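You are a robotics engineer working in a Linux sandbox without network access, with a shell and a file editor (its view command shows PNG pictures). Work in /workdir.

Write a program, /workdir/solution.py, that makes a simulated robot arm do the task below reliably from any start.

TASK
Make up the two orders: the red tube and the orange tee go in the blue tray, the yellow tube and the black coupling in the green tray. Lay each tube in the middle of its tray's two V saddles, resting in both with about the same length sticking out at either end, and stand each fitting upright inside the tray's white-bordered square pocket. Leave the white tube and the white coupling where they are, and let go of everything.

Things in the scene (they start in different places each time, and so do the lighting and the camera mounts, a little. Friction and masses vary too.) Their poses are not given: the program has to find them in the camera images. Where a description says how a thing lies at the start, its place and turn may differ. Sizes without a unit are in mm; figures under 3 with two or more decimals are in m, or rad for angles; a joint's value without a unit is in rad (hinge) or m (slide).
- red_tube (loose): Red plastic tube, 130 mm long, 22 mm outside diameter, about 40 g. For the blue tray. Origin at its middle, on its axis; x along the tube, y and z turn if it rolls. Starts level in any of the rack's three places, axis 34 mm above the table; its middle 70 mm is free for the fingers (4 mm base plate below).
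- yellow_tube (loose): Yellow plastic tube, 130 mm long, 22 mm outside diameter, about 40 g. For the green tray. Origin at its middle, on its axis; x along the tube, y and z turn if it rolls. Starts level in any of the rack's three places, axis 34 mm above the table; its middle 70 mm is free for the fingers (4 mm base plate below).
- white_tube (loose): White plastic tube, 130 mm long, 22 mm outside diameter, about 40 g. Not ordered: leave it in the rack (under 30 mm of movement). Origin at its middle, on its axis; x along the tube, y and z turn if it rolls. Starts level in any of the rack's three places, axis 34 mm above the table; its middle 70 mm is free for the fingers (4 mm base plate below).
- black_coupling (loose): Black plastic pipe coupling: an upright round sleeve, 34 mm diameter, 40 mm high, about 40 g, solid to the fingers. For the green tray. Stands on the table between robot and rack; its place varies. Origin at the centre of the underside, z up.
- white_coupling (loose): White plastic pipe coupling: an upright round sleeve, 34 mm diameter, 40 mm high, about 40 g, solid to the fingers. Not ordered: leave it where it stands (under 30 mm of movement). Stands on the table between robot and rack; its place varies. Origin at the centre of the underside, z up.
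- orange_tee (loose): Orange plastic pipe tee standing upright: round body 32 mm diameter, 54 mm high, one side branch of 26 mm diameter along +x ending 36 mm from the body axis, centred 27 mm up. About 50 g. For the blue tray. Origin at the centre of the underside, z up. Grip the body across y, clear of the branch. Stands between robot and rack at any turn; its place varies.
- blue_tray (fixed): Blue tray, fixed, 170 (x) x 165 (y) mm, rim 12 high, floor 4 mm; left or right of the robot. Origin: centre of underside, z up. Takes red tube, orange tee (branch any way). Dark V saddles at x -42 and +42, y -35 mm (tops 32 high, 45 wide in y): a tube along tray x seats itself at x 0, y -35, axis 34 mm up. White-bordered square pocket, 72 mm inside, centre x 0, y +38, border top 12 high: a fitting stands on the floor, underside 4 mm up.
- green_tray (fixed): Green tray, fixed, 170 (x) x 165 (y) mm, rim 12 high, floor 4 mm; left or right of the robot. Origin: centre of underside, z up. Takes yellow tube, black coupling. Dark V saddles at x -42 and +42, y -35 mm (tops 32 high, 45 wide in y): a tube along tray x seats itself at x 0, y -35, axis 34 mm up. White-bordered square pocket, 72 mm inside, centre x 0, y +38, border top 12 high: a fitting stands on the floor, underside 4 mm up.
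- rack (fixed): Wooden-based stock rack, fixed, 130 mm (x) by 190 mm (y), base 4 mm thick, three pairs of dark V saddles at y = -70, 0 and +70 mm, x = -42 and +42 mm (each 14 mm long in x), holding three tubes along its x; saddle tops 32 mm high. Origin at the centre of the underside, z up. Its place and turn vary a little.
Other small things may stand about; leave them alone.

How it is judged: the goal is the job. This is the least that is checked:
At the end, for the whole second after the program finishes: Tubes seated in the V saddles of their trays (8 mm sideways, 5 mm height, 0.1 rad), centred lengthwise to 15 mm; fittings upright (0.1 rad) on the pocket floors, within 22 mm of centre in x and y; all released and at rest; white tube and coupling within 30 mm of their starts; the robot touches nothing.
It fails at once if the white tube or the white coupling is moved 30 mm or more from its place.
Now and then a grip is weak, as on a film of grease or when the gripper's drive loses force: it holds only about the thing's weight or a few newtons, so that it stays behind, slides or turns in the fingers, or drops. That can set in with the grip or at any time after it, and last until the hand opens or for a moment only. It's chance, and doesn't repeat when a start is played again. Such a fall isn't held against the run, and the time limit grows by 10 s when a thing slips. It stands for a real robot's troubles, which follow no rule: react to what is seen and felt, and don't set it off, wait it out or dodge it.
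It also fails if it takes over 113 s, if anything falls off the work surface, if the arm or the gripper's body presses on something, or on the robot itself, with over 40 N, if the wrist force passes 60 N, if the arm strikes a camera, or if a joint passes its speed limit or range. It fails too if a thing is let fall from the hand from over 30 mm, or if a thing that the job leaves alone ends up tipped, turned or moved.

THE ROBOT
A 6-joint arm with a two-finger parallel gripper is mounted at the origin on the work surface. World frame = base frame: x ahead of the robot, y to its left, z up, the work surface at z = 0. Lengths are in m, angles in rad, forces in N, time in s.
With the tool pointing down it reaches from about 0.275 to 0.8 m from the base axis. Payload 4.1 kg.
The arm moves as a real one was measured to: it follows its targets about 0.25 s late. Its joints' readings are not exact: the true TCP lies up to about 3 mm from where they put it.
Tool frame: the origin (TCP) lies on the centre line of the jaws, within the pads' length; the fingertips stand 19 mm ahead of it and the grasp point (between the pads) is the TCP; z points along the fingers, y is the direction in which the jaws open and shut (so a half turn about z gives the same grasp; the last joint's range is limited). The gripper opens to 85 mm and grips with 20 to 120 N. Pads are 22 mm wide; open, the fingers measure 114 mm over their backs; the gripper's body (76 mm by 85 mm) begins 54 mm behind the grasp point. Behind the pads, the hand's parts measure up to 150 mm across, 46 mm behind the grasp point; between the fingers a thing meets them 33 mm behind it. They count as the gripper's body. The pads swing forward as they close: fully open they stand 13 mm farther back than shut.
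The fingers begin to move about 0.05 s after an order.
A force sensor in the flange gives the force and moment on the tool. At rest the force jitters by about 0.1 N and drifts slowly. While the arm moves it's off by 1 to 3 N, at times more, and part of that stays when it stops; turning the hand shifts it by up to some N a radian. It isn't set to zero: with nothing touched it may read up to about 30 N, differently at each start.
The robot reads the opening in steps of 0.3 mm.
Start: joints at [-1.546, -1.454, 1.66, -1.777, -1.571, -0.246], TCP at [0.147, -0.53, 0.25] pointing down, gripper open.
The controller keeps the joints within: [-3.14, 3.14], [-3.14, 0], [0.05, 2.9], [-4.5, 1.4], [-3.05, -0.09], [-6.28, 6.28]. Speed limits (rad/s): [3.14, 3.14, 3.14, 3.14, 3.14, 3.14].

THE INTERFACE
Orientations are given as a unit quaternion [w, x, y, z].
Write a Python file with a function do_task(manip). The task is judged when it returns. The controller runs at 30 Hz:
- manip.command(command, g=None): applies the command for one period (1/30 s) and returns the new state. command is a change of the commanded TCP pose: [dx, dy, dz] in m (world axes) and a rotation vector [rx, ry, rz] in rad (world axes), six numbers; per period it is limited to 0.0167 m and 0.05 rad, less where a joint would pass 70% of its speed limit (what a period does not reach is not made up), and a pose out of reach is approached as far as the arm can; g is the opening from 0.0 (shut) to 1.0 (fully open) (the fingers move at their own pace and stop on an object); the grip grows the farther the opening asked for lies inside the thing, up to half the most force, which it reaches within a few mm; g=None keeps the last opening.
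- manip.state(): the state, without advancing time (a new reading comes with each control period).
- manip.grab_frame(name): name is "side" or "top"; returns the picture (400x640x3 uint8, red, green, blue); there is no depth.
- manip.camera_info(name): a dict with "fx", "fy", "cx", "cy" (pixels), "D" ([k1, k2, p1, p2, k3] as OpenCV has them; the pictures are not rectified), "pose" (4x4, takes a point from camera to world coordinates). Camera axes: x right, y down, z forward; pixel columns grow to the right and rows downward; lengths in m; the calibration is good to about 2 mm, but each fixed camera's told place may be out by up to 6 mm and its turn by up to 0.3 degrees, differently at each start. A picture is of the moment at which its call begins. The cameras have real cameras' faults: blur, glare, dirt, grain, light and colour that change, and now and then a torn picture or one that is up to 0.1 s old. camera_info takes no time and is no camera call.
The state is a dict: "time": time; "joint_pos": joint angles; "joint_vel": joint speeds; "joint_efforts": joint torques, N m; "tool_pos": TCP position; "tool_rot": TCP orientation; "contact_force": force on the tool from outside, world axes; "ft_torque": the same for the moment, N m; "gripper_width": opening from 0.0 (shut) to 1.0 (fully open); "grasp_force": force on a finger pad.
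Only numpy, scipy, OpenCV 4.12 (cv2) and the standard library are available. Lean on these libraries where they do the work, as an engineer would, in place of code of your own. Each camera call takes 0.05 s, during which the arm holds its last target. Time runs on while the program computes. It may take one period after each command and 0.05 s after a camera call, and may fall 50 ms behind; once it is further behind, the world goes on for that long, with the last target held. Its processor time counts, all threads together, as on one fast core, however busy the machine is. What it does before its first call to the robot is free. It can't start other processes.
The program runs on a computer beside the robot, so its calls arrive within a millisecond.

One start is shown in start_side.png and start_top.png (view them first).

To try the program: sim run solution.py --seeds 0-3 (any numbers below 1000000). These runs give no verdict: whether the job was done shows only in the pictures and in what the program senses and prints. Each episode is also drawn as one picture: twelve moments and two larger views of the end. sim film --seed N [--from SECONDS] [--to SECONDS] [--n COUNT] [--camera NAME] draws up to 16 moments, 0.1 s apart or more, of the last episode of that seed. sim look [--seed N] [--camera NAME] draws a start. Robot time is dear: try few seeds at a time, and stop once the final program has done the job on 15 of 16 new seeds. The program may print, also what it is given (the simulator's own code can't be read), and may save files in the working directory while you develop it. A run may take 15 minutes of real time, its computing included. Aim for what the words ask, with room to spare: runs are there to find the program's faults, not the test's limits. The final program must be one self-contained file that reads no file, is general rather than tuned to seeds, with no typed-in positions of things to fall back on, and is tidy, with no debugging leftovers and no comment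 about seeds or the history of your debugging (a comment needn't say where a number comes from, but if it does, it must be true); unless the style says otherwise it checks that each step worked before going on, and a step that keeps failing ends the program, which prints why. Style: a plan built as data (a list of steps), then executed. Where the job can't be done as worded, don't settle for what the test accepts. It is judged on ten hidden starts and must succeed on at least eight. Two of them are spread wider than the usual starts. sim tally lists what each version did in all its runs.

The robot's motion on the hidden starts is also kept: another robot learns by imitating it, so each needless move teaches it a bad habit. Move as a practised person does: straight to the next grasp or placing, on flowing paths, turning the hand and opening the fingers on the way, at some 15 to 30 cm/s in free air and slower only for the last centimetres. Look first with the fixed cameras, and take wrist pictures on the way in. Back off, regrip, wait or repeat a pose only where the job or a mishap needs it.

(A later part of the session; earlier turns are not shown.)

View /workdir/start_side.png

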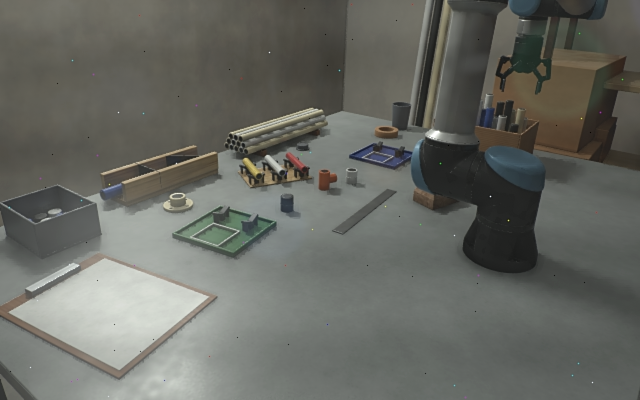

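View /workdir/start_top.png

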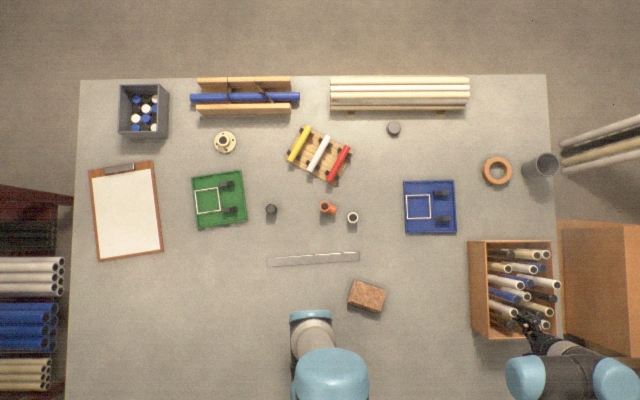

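```bash
cd /workdir; python3 - <<'E'
import re
s=open('vis.py').read()
def rep(a,b):
    global s
    assert a in s,a
    s=s.replace(a,b)
s='\n'.join(l for l in s.split('\n') if not re.search(r'DBG|RES\.|CHK',l))
rep("cell, c2 = peaks(score * allowed, 2)","cell, = peaks(score * allowed, 1)\n    require(score[cell], 0.1, \"white_coupling\")")
rep("""    x=least_squares(residual, np.zeros(12 + 2 * len(things)), ftol=1e-4).x
    points = apply(x)""","""    points = apply(least_squares(residual, np.zeros(12 + 2 * len(things)), ftol=1e-4).x)""")
rep("\ndef survey","\n\ndef survey")
a=s.index('def evidence');b=s.index('def require');s=s[:a]+s[b:]
rep("from scipy.spatial.transform","from scipy.spatial import ConvexHull\nfrom scipy.spatial.transform")
rep("from dataclasses","from collections import Counter\nfrom dataclasses")
rep("def __init__(self, camera, frames, tcp):\n        self.camera = camera","def __init__(self, camera, frames, tcp, earlier=None):\n        self.camera, self.earlier = camera, earlier")
rep("self.hue, saturation, self.value","self.hue, self.saturation, self.value");rep("= saturation * self.value","= self.saturation * self.value")
rep("""        return np.clip(1 - self.shade, 0, 1) * np.clip(2 - self.chroma / 0.12, 0, 1)""","""        dark = np.clip(1 - self.shade, 0, 1)
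        if self.earlier is not None:        # on a tray, black shows mainly as colour gone missing
            dark = np.maximum(dark, np.clip(self.earlier.saturation - 2 * self.saturation, 0, 0.5))
        return dark * np.clip(2 - self.chroma / 0.12, 0, 1)""")
rep("top.camera.birds_eye(top.likeness(colour), height)","top.camera.birds_eye(top.likeness(colour) * top.unhidden, height)")
rep("likeness = side.likeness(colour) ** 2","likeness = side.likeness(colour) ** 2 * side.unhidden")
s=s.rstrip()+'\n'
s+='''

def find_clutter(top, scene):
    """Points on top of the compact things on the table that are not part of the job."""
    ground = cv2.convertScaleAbs(top.camera.birds_eye(top.shade, 0.01), alpha=120)
    edges = cv2.Canny(cv2.GaussianBlur(ground, (0, 0), 0.8), 20, 45)
    edges[top.camera.birds_eye(silhouette(top, scene.values(), 9), 0.01) > 0] = 0
    points = [np.zeros((0, 3))]
    for contour in cv2.findContours(cv2.dilate(edges, None), cv2.RETR_EXTERNAL, cv2.CHAIN_APPROX_SIMPLE)[0]:
        sides = np.array(cv2.minAreaRect(contour)[1]) * CELL
        if sides.min() > 0.036 and sides.max() < 0.14:
            inside = cv2.erode(cv2.fillConvexPoly(np.zeros_like(edges), cv2.convexHull(contour), 1), None) > 0
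            points.append(np.pad(GRID[inside], ((0, 0), (0, 1)), constant_values=0.45 * sides.min()))
    return np.vstack(points)


def confirm(views, thing, scene):
    """The thing's pose if it can be seen about where it is believed to be, else None."""
    views = [view for view in views if exposure(view, thing) > 0.7]
    if not views:
        return None
    seen = fit(views, thing, scene, SLIDE if thing.kind == "coupling" else PLANAR)
    colour = max(cv2.mean(view.likeness(thing.colour), silhouette(view, [seen]))[0] for view in views)
    shape = max(Patch(view, [seen], scene).explained(seen) for view in views)
    return seen if colour > 0.25 and shape > 0.35 else None


def resting_poses(kind):
    """The ways a loose thing can rest on a flat surface, as (lean, height of its middle)."""
    if kind == "tube":
        return [(Rotation.identity(), TUBE_RADIUS)]
    ways = [(Rotation.identity(), HEIGHT[kind] / 2), (Rotation.from_rotvec(np.pi / 2 * X), DIAMETER[kind] / 2)]
    if kind == "tee":
        ways += [(Rotation.from_rotvec(np.pi / 2 * Y), 0.036), (Rotation.from_rotvec(0.6 * Y), 0.031)]
    return ways


def relocate(views, lost, scene):
    """Find a loose thing again, however it lies, favouring the place where it was lost."""
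    (top, side), kind = views, lost.kind
    weight = 1 / (1 + (np.linalg.norm(GRID - lost.pos[:2], axis=-1) / (0.5 if kind == "tube" else 0.25)) ** 2)
    if kind != "tube":
        weight = weight * standing_out(side, lost.colour, 0.022)
    yaws = np.arange(18) * (np.pi / 9 if kind == "tee" else np.pi / 18)
    rated = []
    for lean, height in resting_poses(kind):
        matches = search(top, lost.name, height + FLOOR / 2, yaws, 4 if kind == "coupling" else 1, lean, weight)
        for score, match in matches:
            up = (top.camera.pos - match.pos) / (top.camera.pos - match.pos)[2]
            if kind == "tube":
                poses = [match.moved(np.r_[rise * up, match.rot.apply(pitch * Y)])
                         for rise in np.arange(0, 0.05, 0.008) for pitch in (0, -0.15, 0.15, -0.3, 0.3)]
            elif kind == "tee":
                poses = spun(match)
            else:
                poses = [pose.moved(np.r_[0, 0, 0, 0, 0, yaw]) for pose in along_sight(match, side.camera)[3:8]
                         for yaw in np.arange(1 if standing(match) else 4) * np.pi / 4]
            thing = fit(views, likeliest(views, poses, scene), scene, PLANAR)
            thing = fit(views, thing, scene, (0, 1, 2, 5) if standing(thing) else FREE)
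            shares = [Patch(view, [thing], scene).explained(thing) for view in views]
            rated.append((np.sqrt(max(score, 0)) * np.prod(np.add(shares, 0.1)), max(shares), thing))
    _, share, best = max(rated, key=lambda item: item[0])
    require(share, 0.3, lost.name)
    return likeliest(views, [thing for *_, thing in rated if np.linalg.norm(thing.pos - best.pos) < 0.03], scene)


def standing(thing):
    return thing.kind != "tube" and abs(thing.axis[2]) > 0.97


def delivered(thing, tray):
    """Whether a thing is properly in its place in the tray."""
    if thing.kind == "tube":
        return bool((np.abs(tray.to_local(thing.pos) - SEAT) < (0.008, 0.006, 0.005)).all()
                    and abs(thing.axis @ tray.rot.apply(X)) > np.cos(0.08))
    off = tray.to_local(thing.pos) - POCKET - HEIGHT[thing.kind] / 2 * Z
    return standing(thing) and bool((np.abs(off) < (0.016, 0.016, 0.005)).all())


# -------------------------------------------------------------------- planning

HAND_DOWN = Rotation.from_rotvec(np.pi * X)
FINGERTIP = 0.018                           # ahead of the TCP, when holding one of the things
AMPLE_GAP = 0.012


@dataclass
class Step:
    action: str                             # "pick", "place", "drag" or "inspect"
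    name: str = "orders"
    pos: np.ndarray = None                  # of the TCP
    rot: Rotation = None
    opening: float = 0.0                    # of the jaws, before gripping or after letting go
    width: float = 0.0                      # of the thing between the jaws
    result: Thing = None                    # the thing as the step should leave it


def sample_model(kind):
    """Points that fill a model, for checking clearances."""
    points = []
    for index, solid in enumerate(MODELS[kind]):
        for label, corners, normal in solid:
            if normal is not None:
                continue
            axes = [np.linspace(low, high, int((high - low) / 0.0045) + 2)
                    for low, high in zip(corners.min(axis=0), corners.max(axis=0))]
            if index == 0 and kind in ("tray", "rack"):
                axes[2] = axes[2][-1:]
            grid = np.array(list(product(*axes)))
            faces = ConvexHull(corners).equations
            outside = (grid @ faces[:, :3].T + faces[:, 3]).max(axis=1)
            grid = grid[(outside < 0.0005) & (outside > -0.004)]
            if kind == "tray" and label == "body":
                grid[(np.abs(grid[:, :2]) < (0.080, 0.0775)).all(axis=1), 2] = FLOOR
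            points += [grid, corners]
    return np.vstack(points)


SAMPLES = {kind: sample_model(kind) for kind in MODELS}


def obstacles(scene, clutter, without=()):
    return np.vstack([clutter] + [thing.to_world(SAMPLES[thing.kind])
                                  for name, thing in scene.items() if name not in without])


def hand_blocks(opening):
    """Half sizes in x and y, and front face in z, of the fingers, links, knuckles and body."""
    return np.array([(0.0115, opening / 2 + 0.0145, FINGERTIP), (0.018, opening / 2 + 0.024, -0.022),
                     (0.020, 0.062 + 0.15 * opening, -0.040), (0.038, 0.043, -0.054)])


def hand_corners(opening):
    return np.vstack([hand_blocks(opening) * (sx, sy, 1) for sx in (-1, 1) for sy in (-1, -0.5, 0, 0.5, 1)])


def clearance(step, points):
    """The open hand's least gap to the points and the table. Heights are well known and count triple."""
    matrix = step.rot.as_matrix()
    x, y, z = ((points - step.pos) @ matrix).T
    gaps = [np.maximum(np.maximum(np.abs(x) - hx, np.abs(y) - hy), 3 * (z - front)).min(initial=1)
            for hx, hy, front in hand_blocks(step.opening)]
    lowest = step.pos[2] + (hand_blocks(step.opening) @ (*-np.abs(matrix[2, :2]), matrix[2, 2])).min()
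    return min(AMPLE_GAP, 3 * lowest, *gaps)


def awkwardness(step, previous):
    """A cost, on the scale of clearances, for turning the hand and for leaning it outward."""
    turning = abs(heading(step.rot.apply(X)) - heading(previous.apply(X)))
    lean = -0.25 * step.rot.apply(Z)[:2]
    wrist = step.pos[:2] + lean
    stray = max(0, abs(np.linalg.norm(wrist) - 0.57) - 0.17) + max(0, abs(wrist[1]) - 0.36)
    return 0.0012 * turning + np.linalg.norm(lean) * stray


def frame(x_axis):
    """The orientation with the given x axis and with z as far up as can be."""
    return turn(heading(x_axis)) * Rotation.from_rotvec(-np.arcsin(np.clip(x_axis[2], -1, 1)) * Y)


def grasps(thing):
    """Ways to take hold of a thing as it lies, as (drawback, step)."""
    width, middle = DIAMETER[thing.kind], thing.pos
    if thing.kind == "tube":
        holds = [(0.3 * abs(along) + 0.4 * back, frame(sign * thing.axis), middle + along * thing.axis, back)
                 for sign in (1, -1) for along in (0, -0.008, 0.008, -0.016, 0.016)
                 for back in (0.003, 0.007, 0.010, 0.013, 0.016)]
    elif abs(thing.axis[2]) > 0.7:
        lean = Rotation.align_vectors(thing.axis * np.sign(thing.axis[2]), Z)[0]
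        if thing.kind == "tee":
            yaws = [(thing.yaw + half + skew, abs(skew)) for half in (0, np.pi) for skew in (0, -0.15, 0.15)]
            backs = (0.008, 0.016, 0.024, 0.034)
        else:
            yaws, backs = [(k * np.pi / 12, 0) for k in range(24)], (0.009, 0.017)
        holds = [(0.01 * skew + 0.25 * back, lean * turn(yaw), middle, back) for yaw, skew in yaws for back in backs]
    else:
        # A fallen fitting is taken with the hand leaning halfway toward its top, so that
        # a quarter turn stands it up. If a tee's branch lies sideways, a pad meets its end.
        base, branch = frame(thing.axis), thing.rot.apply(X)
        if thing.kind == "tee" and abs(branch[2]) < 0.6:
            width, middle = 0.052, middle + 0.010 * branch
        holds = [(0.25 * back, base * Rotation.from_rotvec(np.pi / 4 * Y) * turn(half), middle, back)
                 for half in (0, np.pi) for back in (0.010, 0.014, 0.018, 0.022)]
    return [(drawback + 0.7 * (0.014 - play),
             Step("pick", thing.name, point + rot.apply(back * Z), rot * HAND_DOWN, width + 2 * play, width))
            for drawback, rot, point, back in holds for play in (0.014, 0.010, 0.007)]


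def placings(pick, thing, tray):
    """Ways to put a thing, held as in pick, in its place in the tray, as (drawback, step)."""
    if thing.kind == "tube":
        thing = replace(thing, rot=frame(thing.axis))
        goals = [(SEAT, yaw) for yaw in (0, np.pi)]
    else:
        if thing.axis[2] < -0.7:
            thing = replace(thing, rot=thing.rot * Rotation.from_rotvec(np.pi * X))
        centre = POCKET + HEIGHT[thing.kind] / 2 * Z
        yaws = thing.yaw - tray.yaw + np.arange(24) * np.pi / 12
        if thing.kind == "tee":             # branch within the pocket and not toward the saddles
            goals = [(centre - turn(yaw).apply(0.004 * X), yaw) for yaw in yaws if np.sin(yaw) > -0.3]
        else:
            goals = [(centre, yaw) for yaw in yaws]
    options = []
    for place, yaw in goals:
        goal = Thing(thing.name, tray.to_world(place), tray.rot * turn(yaw))
        options.append((0, Step("place", thing.name, goal.to_world(thing.to_local(pick.pos)),
                                goal.rot * thing.rot.inv() * pick.rot, pick.width + 0.020, pick.width, goal)))
    return options


def choose(options, points, previous):
    """The option with the most room and the fewest drawbacks, as (clearance, step)."""
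    points = points[np.linalg.norm(points - options[0][1].pos, axis=1) < 0.10]
    rated = [(clearance(step, points), drawback + awkwardness(step, previous), step) for drawback, step in options]
    gap, _, step = max(rated, key=lambda item: item[0] + 3 * min(item[0] - 0.004, 0) - item[1])
    return gap, step


def plan_drag(thing, points, previous):
    """A step that pulls a fallen thing, pinched above its middle, away from a rim that it lies against."""
    offsets = thing.pos - points[points[:, 2] > thing.pos[2] - 0.008]
    across = frame(thing.axis).apply(Y)
    away = across * np.sign(offsets[np.linalg.norm(offsets, axis=1).argmin()] @ across)
    width, result = DIAMETER[thing.kind], replace(thing, pos=thing.pos + 0.03 * away)
    options = [(rise, Step("drag", thing.name, thing.pos + (FINGERTIP + rise) * Z,
                           frame(sign * thing.axis) * HAND_DOWN, width + 0.020, width, result))
               for sign in (1, -1) for rise in (-0.002, 0.001, 0.004)]
    return choose(options, points, previous)[1]


def best_order(names, scene, clutter, start):
    """The order with the least travel in which no thing is picked while another crowds it."""
    def gap(name, without):
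        return choose(grasps(scene[name]), obstacles(scene, clutter, without), HAND_DOWN)[0]

    crowding = [(other, name) for other, name in permutations(names, 2)
                if scene[name].kind == "tee" and np.linalg.norm(scene[name].pos - scene[other].pos) < 0.11
                and gap(name, [name]) < gap(name, [name, other]) - 0.002]

    def cost(order):
        origins = [start] + [scene[ORDERS[name]].pos for name in order]
        return (sum(np.linalg.norm(scene[name].pos - origin) for name, origin in zip(order, origins))
                + sum(order.index(other) > order.index(name) for other, name in crowding))

    return min(permutations(names), key=cost)


def make_plan(names, scene, clutter, pos, rot):
    """The list of steps that delivers the named things, with the hand starting at pos and rot."""
    plan, scene = [], dict(scene)
    for name in best_order(names, scene, clutter, pos):
        thing, points = scene[name], obstacles(scene, clutter, [name])
        gap, pick = choose(grasps(thing), points, rot)
        if gap < 0.003 and thing.kind == "tube":
            plan.append(plan_drag(thing, points, rot))
            thing = plan[-1].result
            gap, pick = choose(grasps(thing), points, plan[-1].rot)
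        if gap < 0:
            raise StepFailed(f"no room for the fingers around the {name}")
        place = choose(placings(pick, thing, scene[ORDERS[name]]), points, pick.rot)[1]
        plan += [pick, place]
        scene[name], rot = place.result, place.rot
    return plan + [Step("inspect")]


# ---------------------------------------------------------------------- motion

PERIOD = 1 / 30
FULL_OPENING = 0.085
SPEED, ACCELERATION, TURN_RATE = 0.27, 0.8, 1.15
LEAD = 0.11                                 # targets run this far ahead, to offset part of the arm's lag


def terrain(points):
    """A bird's-eye map of the height that must be cleared, with a margin all round."""
    heights = np.zeros(GRID.shape[:2], np.float32)
    np.maximum.at(heights, cells(points), points[:, 2])
    return cv2.dilate(heights, np.ones((9, 9), np.uint8)) + 0.012


def cells(points):
    index = np.round((points[..., :2] - GRID[0, 0]) / CELL).astype(int).clip(0, np.array(GRID.shape[:2]) - 1)
    return index[..., 0], index[..., 1]


def bend(start, corner, end):
    u = np.linspace(0, 1, 30)[1:, None]
    return (1 - u) ** 2 * np.array(start) + 2 * u * (1 - u) * np.array(corner) + u ** 2 * np.array(end)


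def arch(start, rot, end, rotvec, outline, heights):
    """A path that rises, sweeps across while turning by rotvec, and comes straight down on end.

    The outline, in the tool frame, stays above the heights on the way across.
    Gives rows of (x, y, z, share of the turn).
    """
    span = max(np.linalg.norm((end - start)[:2]), 1e-4)
    corner, bulge = min(0.5, 0.10 / span), min(0.035, 0.4 * span)

    def turned(shares):
        return shares ** 2 * (3 - 2 * shares)

    def least_height(shares):
        matrices = (Rotation.from_rotvec(turned(shares)[:, None] * rotvec) * rot).as_matrix()
        offsets = outline @ matrices.transpose(0, 2, 1)
        places = (start + shares[:, None] * (end - start))[:, None] + offsets
        return (heights[cells(places)] - offsets[..., 2]).max(axis=1)

    low = np.maximum(least_height(np.array([0.0, 1.0])), (start[2], end[2] + 0.02))
    aloft = start[2] > least_height(np.linspace(0, 1, 30)).max() + 0.02
    for _ in range(6):
        first, last = np.array([0, low[0] + bulge]), np.array([1, low[1] + bulge])
        if aloft:
            first = np.array([0.3, start[2]])
        leave, arrive = first + corner * (last - first), last - corner * (last - first)
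        profile = np.vstack([bend((0, low[0]), first, leave), np.linspace(leave, arrive, 30)[1:],
                             bend(arrive, last, (1, low[1]))])
        lack = np.maximum(least_height(profile[:, 0]) - profile[:, 1], 0)
        if lack.max() < 0.002:
            break
        low += lack[profile[:, 0] < 0.6].max(), lack[profile[:, 0] > 0.4].max()
    shares, z = np.vstack([np.linspace((0, start[2]), (0, low[0]), 15), profile,
                           np.linspace(profile[-1], (1, end[2]), 40)]).T
    return np.column_stack([start[:2] + shares[:, None] * (end - start)[:2], z, turned(shares)])


def pace(path, angle, slow_zones=()):
    """Resample a path at the control rate. slow_zones are (distance before the end, speed)."""
    scaled = path * (1, 1, 1, angle * SPEED / TURN_RATE)
    keep = np.r_[True, np.linalg.norm(np.diff(scaled, axis=0), axis=1) > 1e-6]
    if keep.sum() < 3:
        return path[-1:]
    path, moves = path[keep], np.diff(scaled[keep], axis=0)
    lengths = np.maximum(np.linalg.norm(moves[:, :3], axis=1), np.abs(moves[:, 3]))
    along = np.r_[0, np.cumsum(lengths)]
    curvature = np.linalg.norm(np.diff(moves / lengths[:, None], axis=0), axis=1) * 2 / (lengths[1:] + lengths[:-1])
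    speeds = np.r_[0, np.clip(np.sqrt(ACCELERATION / (curvature + 1e-9)), 0.08, SPEED), 0]
    for distance, speed in slow_zones:
        speeds = np.where(along[-1] - along <= distance, np.minimum(speeds, speed), speeds)
    speeds = np.sqrt((speeds ** 2 + 2 * ACCELERATION * np.abs(along - along[:, None])).min(axis=1))
    times = np.r_[0, np.cumsum(2 * lengths / (speeds[1:] + speeds[:-1]))]
    ticks = np.arange(-2 * PERIOD, times[-1] + 3 * PERIOD, PERIOD)
    samples = gaussian_filter1d([np.interp(ticks, times, column) for column in path.T], 1.2, mode="nearest").T
    return np.vstack([samples + LEAD * np.gradient(samples, PERIOD, axis=0), path[-1]])


class Arm:
    """The arm, its target pose and its sense of touch."""

    def __init__(self, manip):
        self.manip = manip
        self.state = manip.state()
        self.pos, self.rot = self.tcp, self.tool_rot
        self.jaws = FULL_OPENING
        self.forces = []

    @property
    def tcp(self):
        return np.array(self.state["tool_pos"])

    @property
    def tool_rot(self):
        return Rotation.from_quat(np.roll(self.state["tool_rot"], -1))

    @property
    def opening(self):
        return self.state["gripper_width"] * FULL_OPENING

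    @property
    def jolt(self):
        """The change in force over the last moments, which leaves out the sensor's drift."""
        return self.forces[-1] - np.median(self.forces[-12:-3] or self.forces, axis=0)

    def tick(self, pos=None, rot=None):
        """Run one control period toward the given target, or hold the present one."""
        shift = np.zeros(3) if pos is None else pos - self.pos
        spin = np.zeros(3) if rot is None else (rot * self.rot.inv()).as_rotvec()
        shift /= max(1, np.linalg.norm(shift) / 0.016)
        spin /= max(1, np.linalg.norm(spin) / 0.049)
        self.state = self.manip.command(np.r_[shift, spin], float(np.clip(self.jaws / FULL_OPENING, 0, 1)))
        self.pos, self.rot = self.pos + shift, Rotation.from_rotvec(spin) * self.rot
        self.forces = self.forces[-11:] + [np.array(self.state["contact_force"])]

    def wait(self, seconds, until=lambda: False):
        """Hold still until the condition is met, for at most so long; tells whether it was."""
        for _ in range(round(seconds / PERIOD)):
            if until():
                return True
            self.tick()
        return until()

    def follow(self, path, rotvec=np.zeros(3), slow_zones=()):
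        """Move along a path, yielding after each period so that the caller can watch."""
        rot = self.rot
        for row in pace(path, np.linalg.norm(rotvec), slow_zones):
            self.tick(row[:3], Rotation.from_rotvec(row[3] * rotvec) * rot)
            yield

    def straight(self, pos, speed=SPEED):
        return self.follow(np.linspace([*self.pos, 0], [*pos, 0], 30), slow_zones=[(np.inf, speed)])

    def sweep(self, pos, rot, outline, points, slow_zones=()):
        rotvec = (rot * self.rot.inv()).as_rotvec()
        return self.follow(arch(self.pos, self.rot, pos, rotvec, outline, terrain(points)), rotvec, slow_zones)

    def halt(self):
        """Take back the motion that the lagging arm has not made yet."""
        self.tick(self.tcp + 0.001 * Z)

    def guarded(self, motion):
        """Carry out a motion in which the hand should touch nothing."""
        for _ in motion:
            if np.linalg.norm(self.jolt) > 12:
                self.halt()
                raise StepFailed("the hand bumped into something")

    def arrive(self):
        """Let the arm catch up with its target, and make up what the controller has cut short."""
        pos, rot = self.pos, self.rot

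        def there():
            return np.linalg.norm(self.tcp - pos) < 0.002 and (self.tool_rot * rot.inv()).magnitude() < 0.03

        if not self.wait(0.5, there):
            self.pos, self.rot = self.tcp, self.tool_rot
            for _ in range(10):
                self.tick(pos, rot)
            if not self.wait(0.5, there):
                self.pos, self.rot = self.tcp, self.tool_rot
                raise StepFailed("the arm does not reach its target")

    def grip(self, width):
        """Close on a thing of the given width; tells whether it is held firmly."""
        self.jaws = width - 0.012
        self.wait(0.6, lambda: self.state["grasp_force"] > 30 or self.empty(width))
        return self.state["grasp_force"] > 15 and abs(self.opening - width) < 0.008

    def empty(self, width):
        return self.opening < width - 0.0105

    def release(self, opening):
        halfway = (self.opening + opening) / 2
        self.jaws = opening
        if not self.wait(1.0, lambda: self.opening >= min(halfway, opening - 0.002)):
            raise StepFailed("the fingers do not open")


# --------------------------------------------------------------------- the job

MAX_FAILURES = 4                            # per thing


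class Job:
    """Keeps track of the scene and carries out the steps of a plan."""

    def __init__(self, manip):
        self.manip, self.arm = manip, Arm(manip)
        self.cameras = {name: Camera(manip.camera_info(name)) for name in ("top", "side")}
        self.first_views = [None, None]
        self.first_views = self.look()
        self.scene = survey(*self.first_views)
        self.clutter = find_clutter(self.first_views[0], self.scene)
        self.doubtful = set()               # things whose pose has to be seen again
        self.strayed = set()                # things that were found somewhere unforeseen

    def look(self):
        frames = [[self.manip.grab_frame(name) for name in self.cameras] for _ in range(3)]
        return [View(camera, own, self.arm.tcp, earlier)
                for camera, own, earlier in zip(self.cameras.values(), zip(*frames), self.first_views)]

    def obstacles(self, *without):
        return obstacles(self.scene, self.clutter, without)

    def plan(self):
        names = [name for name, tray in ORDERS.items() if not delivered(self.scene[name], self.scene[tray])]
        return make_plan(names, self.scene, self.clutter, self.arm.pos, self.arm.rot)

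    def reach(self, step):
        """Bring the open hand down around a thing, setting the fingers once they are clear."""
        arm, start = self.arm, self.arm.tcp
        slow_zone = (0.035, 0.03) if step.name in self.strayed else (0.02, 0.09)

        def motion():
            outline = hand_corners(max(arm.jaws, step.opening))
            for _ in arm.sweep(step.pos, step.rot, outline, self.obstacles(), [slow_zone]):
                if np.linalg.norm((arm.tcp - start)[:2]) > 0.01 or np.linalg.norm((arm.tcp - step.pos)[:2]) < 0.02:
                    arm.jaws = step.opening
                yield

        arm.guarded(motion())
        arm.arrive()

    def pick(self, step):
        self.doubtful.add(step.name)
        self.reach(step)
        if not self.arm.grip(step.width):
            if self.arm.empty(step.width):
                raise StepFailed("the fingers closed on nothing")
            print(f"the grip on the {step.name} feels wrong; gripping again")
            self.arm.release(step.opening)
            if not self.arm.grip(step.width):
                raise StepFailed("the fingers get no firm hold")

    def drag(self, step):
        self.pick(step)
        shift = step.result.pos - self.scene[step.name].pos
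        for _ in self.arm.straight(step.pos + shift + 0.002 * Z, 0.06):
            pass
        self.arm.wait(0.2)
        self.arm.release(step.opening)
        self.scene[step.name] = step.result

    def place(self, step):
        """Carry the held thing over, lower it until it touches, and let go."""
        arm, start = self.arm, self.arm.tcp
        held = step.rot.apply(step.result.to_world(SAMPLES[step.result.kind][::5]) - step.pos, inverse=True)
        outline = np.vstack([hand_corners(step.width), held])
        slow_zones = [(0.028, 0.05), (0.007, 0.015)]
        touched = False
        for _ in arm.sweep(step.pos - 0.004 * Z, step.rot, outline, self.obstacles(step.name), slow_zones):
            off = arm.tcp - step.pos
            lowering = np.linalg.norm(off[:2]) < 0.005 and arm.pos[2] < arm.tcp[2] - 0.001
            if arm.empty(step.width):
                if np.linalg.norm((arm.tcp - start)[:2]) > 0.01:
                    self.scene[step.name] = replace(self.scene[step.name], pos=arm.tcp * (1, 1, 0) + 0.02 * Z)
                raise StepFailed("it slipped out of the fingers")
            if lowering and off[2] < 0.03:
                arm.jaws = step.width - EASY_GRIP
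            if lowering and arm.jolt[2] > (3 if off[2] < 0.02 else 5):
                touched = True
                break
        arm.jaws = step.opening
        arm.halt()
        arm.release(step.opening)
        self.scene[step.name] = step.result
        if not touched:
            raise StepFailed("it was not felt to touch down")
        if off[2] > 0.008:
            raise StepFailed(f"it touched down {off[2] * 1000:.0f} mm early")
        self.doubtful.discard(step.name)

    def inspect(self, step):
        """Lift the hand away and see that every thing is in its place."""
        self.lift()
        views = self.look()
        for name, tray in ORDERS.items():
            seen = confirm(views, self.scene[name], self.scene.values())
            if seen is None or not delivered(seen, self.scene[tray]):
                self.doubtful.add(name)
        self.find_doubtful()
        wrong = [name for name, tray in ORDERS.items() if not delivered(self.scene[name], self.scene[tray])]
        if wrong:
            raise StepFailed("out of place: " + ", ".join(wrong))

    def lift(self):
        self.arm.guarded(self.arm.straight(np.r_[self.arm.pos[:2], max(self.arm.pos[2], 0.14)]))
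        self.arm.arrive()

    def stand_aside(self, things):
        """Move the hand, no farther than needed, to where the cameras can see around the things."""
        around = np.array([thing.pos + (dx, dy, 0) for thing in things
                           for dx, dy in product((-0.06, -0.02, 0.02, 0.06), repeat=2)])

        def cost(pos):
            hidden = 0
            for camera, weight in zip(self.cameras.values(), (3, 1)):
                u, v = camera.project(around).astype(int).clip(0, np.array(PICTURE_SHAPE[::-1]) - 1).T
                hidden += weight * arm_mask(camera, pos)[v, u].mean()
            return hidden + np.linalg.norm(pos - self.arm.pos)

        spots = [turn(bearing).apply((radius, 0, 0.16)) for radius in (0.38, 0.50)
                 for bearing in np.arange(-0.6, 1.3, 0.2)]
        spot = min([self.arm.pos] + spots, key=cost)
        upright = turn(heading(self.arm.rot.apply(X))) * HAND_DOWN
        if spot is not self.arm.pos or self.arm.rot.apply(Z)[2] > -0.99:
            self.arm.guarded(self.arm.sweep(spot, upright, hand_corners(self.arm.jaws), self.obstacles()))
            self.arm.arrive()

    def find_doubtful(self):
        """Take a clear look at the things in doubt, until they are seen to lie still."""
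        for name in sorted(self.doubtful):
            for _ in range(5):
                before = self.scene[name]
                self.stand_aside([before])
                thing = self.scene[name] = relocate(self.look(), before, self.scene.values())
                if (standing(thing) or delivered(thing, self.scene[ORDERS[name]])
                        or np.linalg.norm(thing.pos - before.pos) < 0.003):
                    break
            self.doubtful.discard(name)
            self.strayed.add(name)

    def recover(self):
        """After a failed step, get the hand clear and see how things now lie."""
        if self.arm.state["grasp_force"] > 0.5:
            self.arm.release(min(self.arm.opening + 0.02, FULL_OPENING))
        self.lift()
        views = self.look()
        for name in sorted(self.doubtful):
            seen = confirm(views, self.scene[name], self.scene.values())
            if (seen is not None and np.linalg.norm(seen.pos - self.scene[name].pos) < 0.005
                    and abs(wrap(seen.yaw - self.scene[name].yaw)) < 0.2):
                self.doubtful.discard(name)
        self.find_doubtful()


EASY_GRIP = 0.002


def do_task(manip):
    failures = Counter()
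    try:
        job = Job(manip)
        actions = {"pick": job.pick, "place": job.place, "drag": job.drag, "inspect": job.inspect}
        plan = job.plan()
        while plan:
            step = plan.pop(0)
            try:
                actions[step.action](step)
            except StepFailed as failure:
                print(f"{step.action} {step.name}: {failure}")
                failures[step.name] += 1
                if failures[step.name] >= MAX_FAILURES:
                    raise StepFailed(f"{step.action} {step.name} keeps failing: {failure}") from failure
                job.recover()
                plan = job.plan()
        print("Both orders are made up.")
    except StepFailed as failure:
        print(f"Stopped: {failure}")
'''
open('solution.py','w').write(s)
E
cat > tp.py <<'E'
import os; os.environ['OPENBLAS_NUM_THREADS']='1'
import pickle,sys,time,numpy as np,cv2
import solution as V
class M:
    def __init__(s,d):s.d=d;s.i={'top':0,'side':0}
    def state(s):return s.d['state']
    def camera_info(s,n):return s.d['info'][n]
    def grab_frame(s,n):s.i[n]+=1;return s.d[n][(s.i[n]-1)%3]
if __name__=='__main__':
  T=[]
  for s in range(int(sys.argv[1]),int(sys.argv[2])):
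    d=pickle.load(open(f'data/s{s}.pkl','rb'));t=time.process_time();j=V.Job(M(d));t1=time.process_time();p=j.plan();t2=time.process_time()
    sc=dict(j.scene);o=''
    for st in p[:-1]:
        g=V.clearance(st,V.obstacles(sc,j.clutter,[st.name]))
        o+=(' | %s z%.0f o%.0f'%(st.name[:3],st.pos[2]*1e3,st.opening*1e3) if st.action=='pick' else ' >')+' y%.0f g%.0f'%(np.degrees(V.heading(st.rot.apply(V.X))),g*1e3)
        if st.result:sc[st.name]=st.result
    print(s,'%.2f %.2f'%(t1-t,t2-t1),o)
    im=d['top'][0][...,::-1].copy()
    if len(j.clutter):
      for u,v in j.cameras['top'].project(j.clutter*(1,1,.3)).round().astype(int):
        if 0<=v<400:im[v,u]=im[v,u]//2+np.array((127,0,127),np.uint8)
    T.append(im[80:330,120:520])
  for b in range(len(T)//24): cv2.imwrite(f'm_top{b}.png',np.vstack([np.hstack(T[24*b+i:24*b+i+4]) for i in range(0,24,4)]))
E
python3 tp.py 0 72
```

View /workdir/m_top0.png

```text
0 0.79 0.06  | red z37 o50 y2 g12 > y-12 g12 | yel z37 o50 y2 g12 > y6 g12 | ora z35 o60 y82 g12 > y82 g12 | bla z29 o62 y45 g12 > y45 g9
1 0.74 0.05  | ora z35 o60 y-93 g12 > y-93 g12 | yel z37 o50 y-170 g12 > y-2 g12 | bla z29 o62 y0 g12 > y0 g9 | red z37 o50 y11 g12 > y11 g8
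2 0.82 0.07  | ora z35 o60 y-61 g10 > y-61 g12 | red z37 o50 y-11 g12 > y-10 g9 | bla z29 o62 y-15 g12 > y-15 g9 | yel z37 o50 y-11 g12 > y-11 g12
3 0.78 0.05  | red z37 o50 y-161 g12 > y-178 g12 | bla z29 o62 y-165 g12 > y-165 g9 | yel z37 o50 y-161 g12 > y-9 g12 | ora z35 o60 y-9 g12 > y-9 g12
4 0.76 0.07  | bla z29 o62 y-75 g12 > y-75 g9 | ora z35 o60 y-142 g12 > y-142 g12 | red z37 o50 y-13 g12 > y-11 g9 | yel z37 o50 y-13 g12 > y-8 g12
5 0.79 0.06  | ora z35 o60 y-1 g12 > y-1 g12 | yel z37 o50 y-17 g12 > y-11 g12 | red z37 o50 y-17 g12 > y-6 g12 | bla z29 o62 y0 g12 > y0 g9
6 0.77 0.05  | bla z29 o62 y-75 g12 > y-75 g9 | yel z37 o50 y-20 g12 > y-4 g12 | red z37 o50 y-19 g12 > y-3 g12 | ora z35 o60 y-45 g12 > y-45 g12
7 0.74 0.06  | ora z35 o60 y-117 g12 > y-177 g12 | red z37 o50 y-15 g12 > y-7 g12 | yel z37 o50 y-15 g12 > y8 g12 | bla z29 o62 y15 g12 > y15 g9
8 0.85 0.05  | ora z35 o60 y-83 g12 > y-8 g12 | bla z29 o62 y-15 g12 > y-15 g9 | yel z37 o50 y-7 g12 > y-3 g12 | red z37 o50 y-7 g12 > y7 g12
9 0.82 0.05  | bla z29 o62 y-75 g12 > y-75 g9 | ora z35 o60 y-59 g12 > y-59 g12 | red z37 o50 y-4 g12 > y7 g8 | yel z37 o50 y-4 g12 > y11 g12
10 0.78 0.05  | ora z35 o60 y-141 g12 > y-141 g12 | bla z29 o62 y-135 g12 > y-135 g9 | red z37 o50 y-13 g12 > y-9 g9 | yel z37 o50 y-13 g12 > y9 g12
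11 0.80 0.05  | red z37 o50 y-9 g12 > y-12 g12 | ora z35 o60 y-40 g12 > y-40 g12 | yel z37 o50 y-10 g12 > y-9 g12 | bla z29 o62 y-15 g12 > y-15 g9
12 0.94 0.05  | ora z35 o60 y-108 g12 > y-168 g12 | red z37 o50 y-180 g12 > y-9 g12 | yel z37 o50 y0 g12 > y-10 g12 | bla z29 o62 y-15 g12 > y-15 g9
13 0.78 0.07  | ora z35 o60 y-152 g12 > y-152 g12 | red z37 o50 y-21 g12 > y-6 g10 | bla z29 o62 y0 g12 > y0 g9 | yel z37 o50 y-21 g12 > y-12 g12
14 0.96 0.05  | ora z35 o60 y-20 g12 > y-20 g12 | red z37 o50 y-24 g12 > y9 g10 | yel z37 o50 y-24 g12 > y5 g12 | bla z29 o62 y0 g12 > y0 g9
15 0.92 0.07  | yel z37 o50 y-21 g12 > y-4 g12 | red z37 o50 y-21 g12 > y-12 g12 | ora z35 o60 y61 g12 > y-14 g12 | bla z29 o62 y-15 g12 > y-15 g9
16 0.88 0.06  | bla z29 o62 y-105 g12 > y-105 g9 | red z37 o50 y-162 g12 > y-4 g12 | ora z35 o60 y-70 g12 > y-70 g12 | yel z37 o50 y18 g12 > y9 g12
17 0.82 0.06  | bla z29 o62 y-75 g12 > y-75 g9 | red z37 o50 y9 g12 > y-3 g12 | ora z35 o60 y68 g12 > y8 g12 | yel z37 o50 y9 g12 > y3 g12
18 0.92 0.06  | ora z35 o60 y-21 g12 > y-21 g12 | red z37 o50 y16 g12 > y-11 g12 | yel z37 o50 y16 g12 > y2 g12 | bla z29 o62 y0 g12 > y0 g9
19 0.96 0.06  | bla z29 o62 y-75 g12 > y-75 g9 | yel z37 o50 y9 g12 > y1 g12 | red z37 o50 y8 g12 > y-11 g12 | ora z35 o60 y-54 g12 > y-54 g12
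20 0.77 0.06  | yel z37 o50 y-14 g12 > y12 g12 | bla z29 o62 y15 g12 > y15 g9 | ora z35 o60 y56 g12 > y56 g12 | red z37 o50 y-14 g12 > y1 g9
21 0.75 0.05  | bla z29 o62 y-75 g12 > y-75 g9 | red z37 o50 y-13 g12 > y-11 g12 | ora z35 o60 y11 g12 > y11 g12 | yel z37 o50 y-13 g12 > y-10 g12
22 0.85 0.06  | red z37 o50 y-163 g12 > y-176 g12 | bla z29 o62 y-165 g12 > y-165 g9 | yel z37 o50 y-163 g12 > y-172 g12 | ora z35 o60 y-83 g12 > y-83 g12
23 0.80 0.06  | ora z35 o60 y-66 g12 > y-66 g12 | red z37 o50 y4 g12 > y-10 g9 | yel z37 o50 y4 g12 > y-8 g12 | bla z29 o62 y-15 g12 > y-15 g9
24 0.82 0.07  | bla z29 o62 y-75 g12 > y-75 g9 | yel z37 o50 y-146 g12 > y-10 g12 | red z37 o50 y34 g12 > y0 g12 | ora z35 o60 y-55 g12 > y-55 g12
25 0.96 0.06  | yel z37 o50 y-14 g12 > y7 g12 | bla z29 o62 y0 g12 > y0 g9 | red z37 o50 y-13 g12 > y-3 g12 | ora z35 o60 y-92 g12 > y-92 g12
26 0.77 0.06  | bla z29 o62 y-75 g12 > y-75 g9 | ora z35 o60 y-123 g12 > y-123 g12 | red z37 o50 y-161 g12 > y-174 g9 | yel z37 o50 y-161 g12 > y-8 g12
27 0.90 0.06  | bla z29 o62 y-75 g12 > y-75 g9 | ora z35 o60 y-163 g12 > y-178 g12 | red z37 o50 y-13 g12 > y-5 g12 | yel z37 o50 y-14 g12 > y-8 g12
28 0.93 0.05  | red z37 o50 y11 g12 > y-12 g12 | ora z35 o60 y-43 g12 > y-28 g12 | bla z29 o62 y-30 g12 > y-30 g9 | yel z37 o50 y11 g12 > y11 g12
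29 1.04 0.07  | red z37 o50 y8 g12 > y-6 g12 | ora z35 o60 y44 g5 > y14 g12 | yel z37 o50 y7 g12 > y-3 g12 | bla z29 o62 y-15 g12 > y-15 g9
30 0.93 0.05  | ora z35 o60 y-55 g12 > y-10 g12 | red z37 o50 y39 g12 > y2 g12 | bla z29 o62 y0 g12 > y0 g9 | yel z37 o50 y38 g12 > y-10 g12
31 0.83 0.05  | yel z37 o50 y-163 g12 > y-8 g12 | bla z29 o62 y-15 g12 > y-15 g9 | red z37 o50 y17 g12 > y-1 g12 | ora z35 o60 y8 g12 > y8 g12
32 0.79 0.05  | ora z35 o60 y-28 g12 > y-28 g12 | bla z29 o62 y-30 g12 > y-30 g9 | yel z37 o50 y25 g12 > y4 g12 | red z37 o50 y25 g12 > y-4 g10
33 0.85 0.05  | ora z35 o60 y-106 g12 > y-16 g12 | red z37 o50 y-15 g12 > y-6 g12 | yel z37 o50 y-15 g12 > y1 g12 | bla z29 o62 y0 g12 > y0 g9
34 0.99 0.07  | bla z29 o62 y-75 g12 > y-75 g9 | yel z37 o50 y2 g12 > y10 g12 | ora z35 o60 y-25 g12 > y-10 g12 | red z37 o50 y2 g12 > y4 g12
35 0.91 0.06  | ora z35 o60 y-34 g12 > y-4 g12 | bla z29 o62 y0 g12 > y0 g9 | yel z37 o50 y4 g12 > y11 g12 | red z37 o50 y4 g12 > y11 g12
36 0.90 0.05  | red z37 o50 y-151 g12 > y-3 g12 | ora z35 o60 y33 g12 > y33 g12 | yel z37 o50 y28 g12 > y9 g12 | bla z29 o62 y15 g12 > y15 g9
37 0.81 0.05  | ora z35 o60 y9 g12 > y9 g12 | red z37 o50 y-4 g12 > y5 g12 | bla z29 o62 y0 g12 > y0 g9 | yel z37 o50 y-5 g12 > y-10 g12
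38 0.99 0.05  | ora z35 o60 y-83 g12 > y-8 g12 | bla z29 o62 y-15 g12 > y-15 g9 | red z37 o50 y-12 g12 > y3 g12 | yel z37 o50 y-12 g12 > y-1 g12
39 0.85 0.06  | red z37 o50 y-23 g12 > y-5 g12 | bla z29 o62 y0 g12 > y0 g9 | yel z37 o50 y-24 g12 > y-7 g12 | ora z35 o60 y83 g12 > y83 g12
40 0.82 0.05  | ora z35 o60 y-52 g12 > y-22 g12 | red z37 o50 y18 g12 > y-11 g12 | bla z29 o62 y-15 g12 > y-15 g9 | yel z37 o50 y18 g12 > y-4 g12
41 0.80 0.06  | bla z29 o62 y-90 g12 > y-90 g9 | ora z35 o60 y-180 g12 > y-180 g12 | red z37 o50 y-15 g12 > y8 g12 | yel z37 o50 y-15 g12 > y2 g12
42 0.93 0.06  | ora z35 o60 y-72 g12 > y-12 g12 | red z37 o50 y6 g12 > y4 g12 | bla z29 o62 y0 g12 > y0 g9 | yel z37 o50 y6 g12 > y7 g12
43 0.82 0.05  | ora z35 o60 y-23 g12 > y-8 g12 | red z37 o50 y-34 g12 > y9 g12 | bla z29 o62 y45 g12 > y45 g9 | yel z37 o50 y-34 g12 > y-6 g12
44 0.72 0.05  | ora z35 o60 y5 g12 > y5 g12 | red z37 o50 y37 g12 > y11 g12 | yel z37 o50 y37 g12 > y-5 g12 | bla z29 o62 y0 g12 > y0 g9
45 0.81 0.06  | bla z29 o62 y-75 g12 > y-75 g9 | yel z37 o50 y11 g12 > y3 g12 | ora z35 o60 y75 g12 > y75 g12 | red z37 o50 y11 g12 > y8 g8
46 0.74 0.06  | ora z35 o60 y-4 g12 > y-4 g12 | red z37 o50 y-4 g12 > y3 g12 | yel z37 o50 y-4 g12 > y7 g12 | bla z29 o62 y0 g12 > y0 g9
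47 0.75 0.05  | ora z35 o60 y-45 g12 > y-45 g12 | red z37 o50 y22 g12 > y-11 g10 | bla z29 o62 y-15 g12 > y-15 g9 | yel z37 o50 y21 g12 > y9 g12
48 0.76 0.06  | ora z35 o60 y-109 g12 > y-169 g12 | bla z29 o62 y-165 g12 > y-165 g9 | yel z37 o50 y-178 g12 > y-180 g12 | red z37 o50 y-178 g12 > y-176 g12
49 0.74 0.05  | bla z29 o62 y-75 g12 > y-75 g9 | yel z37 o50 y-25 g12 > y12 g12 | red z37 o50 y-25 g12 > y2 g12 | ora z35 o60 y86 g12 > y11 g12
50 0.85 0.05  | bla z29 o62 y-75 g12 > y-75 g9 | yel z37 o50 y-8 g12 > y2 g12 | red z37 o50 y-8 g12 > y12 g12 | ora z35 o60 y73 g12 > y73 g12
51 0.82 0.05  | ora z35 o60 y-119 g12 > y-119 g12 | bla z29 o62 y-120 g12 > y-120 g9 | yel z37 o50 y-2 g12 > y6 g12 | red z37 o50 y-2 g12 > y-7 g8
52 0.84 0.05  | bla z29 o62 y-75 g12 > y-75 g9 | red z37 o50 y8 g12 > y-12 g12 | yel z37 o50 y8 g12 > y-12 g12 | ora z35 o60 y-49 g12 > y-34 g12
53 0.77 0.05  | yel z37 o50 y-19 g12 > y5 g12 | red z37 o50 y-19 g12 > y11 g12 | bla z29 o62 y15 g12 > y15 g9 | ora z35 o60 y15 g12 > y15 g12
54 0.75 0.06  | ora z35 o60 y-114 g10 > y-174 g12 | yel z37 o50 y-174 g12 > y-9 g12 | red z37 o50 y7 g12 > y2 g12 | bla z29 o62 y0 g12 > y0 g9
55 0.82 0.06  | ora z35 o60 y-67 g12 > y-22 g12 | yel z37 o50 y-11 g12 > y12 g12 | bla z29 o62 y15 g12 > y15 g9 | red z37 o50 y-11 g12 > y-7 g12
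56 0.81 0.07  | ora z35 o60 y-163 g10 > y-163 g12 | red z37 o50 y-165 g12 > y-174 g12 | bla z29 o62 y-165 g12 > y-165 g9 | yel z37 o50 y-165 g12 > y-4 g12
57 0.87 0.05  | red z37 o50 y-5 g12 > y-4 g12 | ora z35 o60 y-16 g12 > y-16 g12 | yel z37 o50 y-5 g12 > y6 g12 | bla z29 o62 y0 g12 > y0 g9
58 0.78 0.05  | ora z35 o60 y-46 g12 > y-16 g12 | bla z29 o62 y-15 g12 > y-15 g9 | yel z37 o50 y31 g12 > y-9 g12 | red z37 o50 y32 g12 > y-7 g12
59 0.88 0.06  | ora z35 o60 y-94 g12 > y-19 g12 | yel z37 o50 y-1 g12 > y11 g12 | bla z29 o62 y15 g12 > y15 g9 | red z37 o50 y-1 g12 > y-4 g12
60 0.94 0.05  | bla z29 o62 y-75 g12 > y-75 g9 | yel z37 o50 y1 g12 > y12 g12 | ora z35 o60 y73 g12 > y28 g12 | red z37 o50 y1 g12 > y12 g12
61 0.81 0.06  | ora z35 o60 y-135 g12 > y-165 g12 | red z37 o50 y-27 g12 > y5 g12 | yel z37 o50 y-27 g12 > y11 g12 | bla z29 o62 y15 g12 > y15 g9
62 0.93 0.05  | bla z29 o62 y-75 g12 > y-75 g9 | red z37 o50 y-2 g12 > y-5 g12 | yel z37 o50 y-2 g12 > y10 g12 | ora z35 o60 y-31 g12 > y-16 g12
63 0.84 0.05  | bla z29 o62 y-75 g12 > y-75 g9 | yel z37 o50 y5 g12 > y-6 g12 | ora z35 o60 y14 g12 > y14 g12 | red z37 o50 y5 g12 > y-0 g11
64 0.78 0.05  | yel z37 o50 y4 g12 > y4 g12 | bla z29 o62 y0 g12 > y0 g9 | red z37 o50 y4 g12 > y-4 g12 | ora z35 o60 y-13 g12 > y-13 g12
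65 1.01 0.05  | ora z35 o60 y-75 g12 > y-75 g12 | yel z37 o50 y6 g12 > y-12 g12 | bla z29 o62 y-15 g12 > y-15 g9 | red z37 o50 y6 g12 > y-7 g8
66 0.72 0.06  | bla z29 o62 y-105 g12 > y-105 g9 | yel z37 o50 y-2 g12 > y-1 g12 | red z37 o50 y-2 g12 > y4 g12 | ora z35 o60 y-48 g12 > y-48 g12
67 0.74 0.05  | yel z37 o50 y-18 g12 > y-3 g12 | bla z29 o62 y45 g12 > y45 g9 | ora z35 o60 y67 g12 > y7 g12 | red z37 o50 y-18 g12 > y-5 g12
68 0.90 0.05  | red z37 o50 y7 g12 > y3 g12 | ora z35 o60 y-55 g12 > y-55 g12 | bla z29 o62 y-60 g12 > y-60 g9 | yel z37 o50 y7 g12 > y1 g12
69 0.86 0.07  | red z37 o36 y-154 g8 > y-174 g12 | ora z35 o60 y-34 g12 > y-4 g12 | yel z37 o50 y26 g12 > y-2 g12 | bla z29 o62 y0 g12 > y0 g9
70 0.89 0.06  | bla z29 o62 y-75 g12 > y-75 g9 | yel z37 o50 y-2 g12 > y-13 g12 | red z37 o50 y-2 g12 > y12 g12 | ora z35 o60 y48 g12 > y18 g12
71 0.77 0.06  | yel z37 o50 y-24 g12 > y-8 g12 | bla z29 o62 y-15 g12 > y-15 g9 | red z37 o50 y-24 g12 > y3 g12 | ora z35 o60 y50 g12 > y50 g12
```

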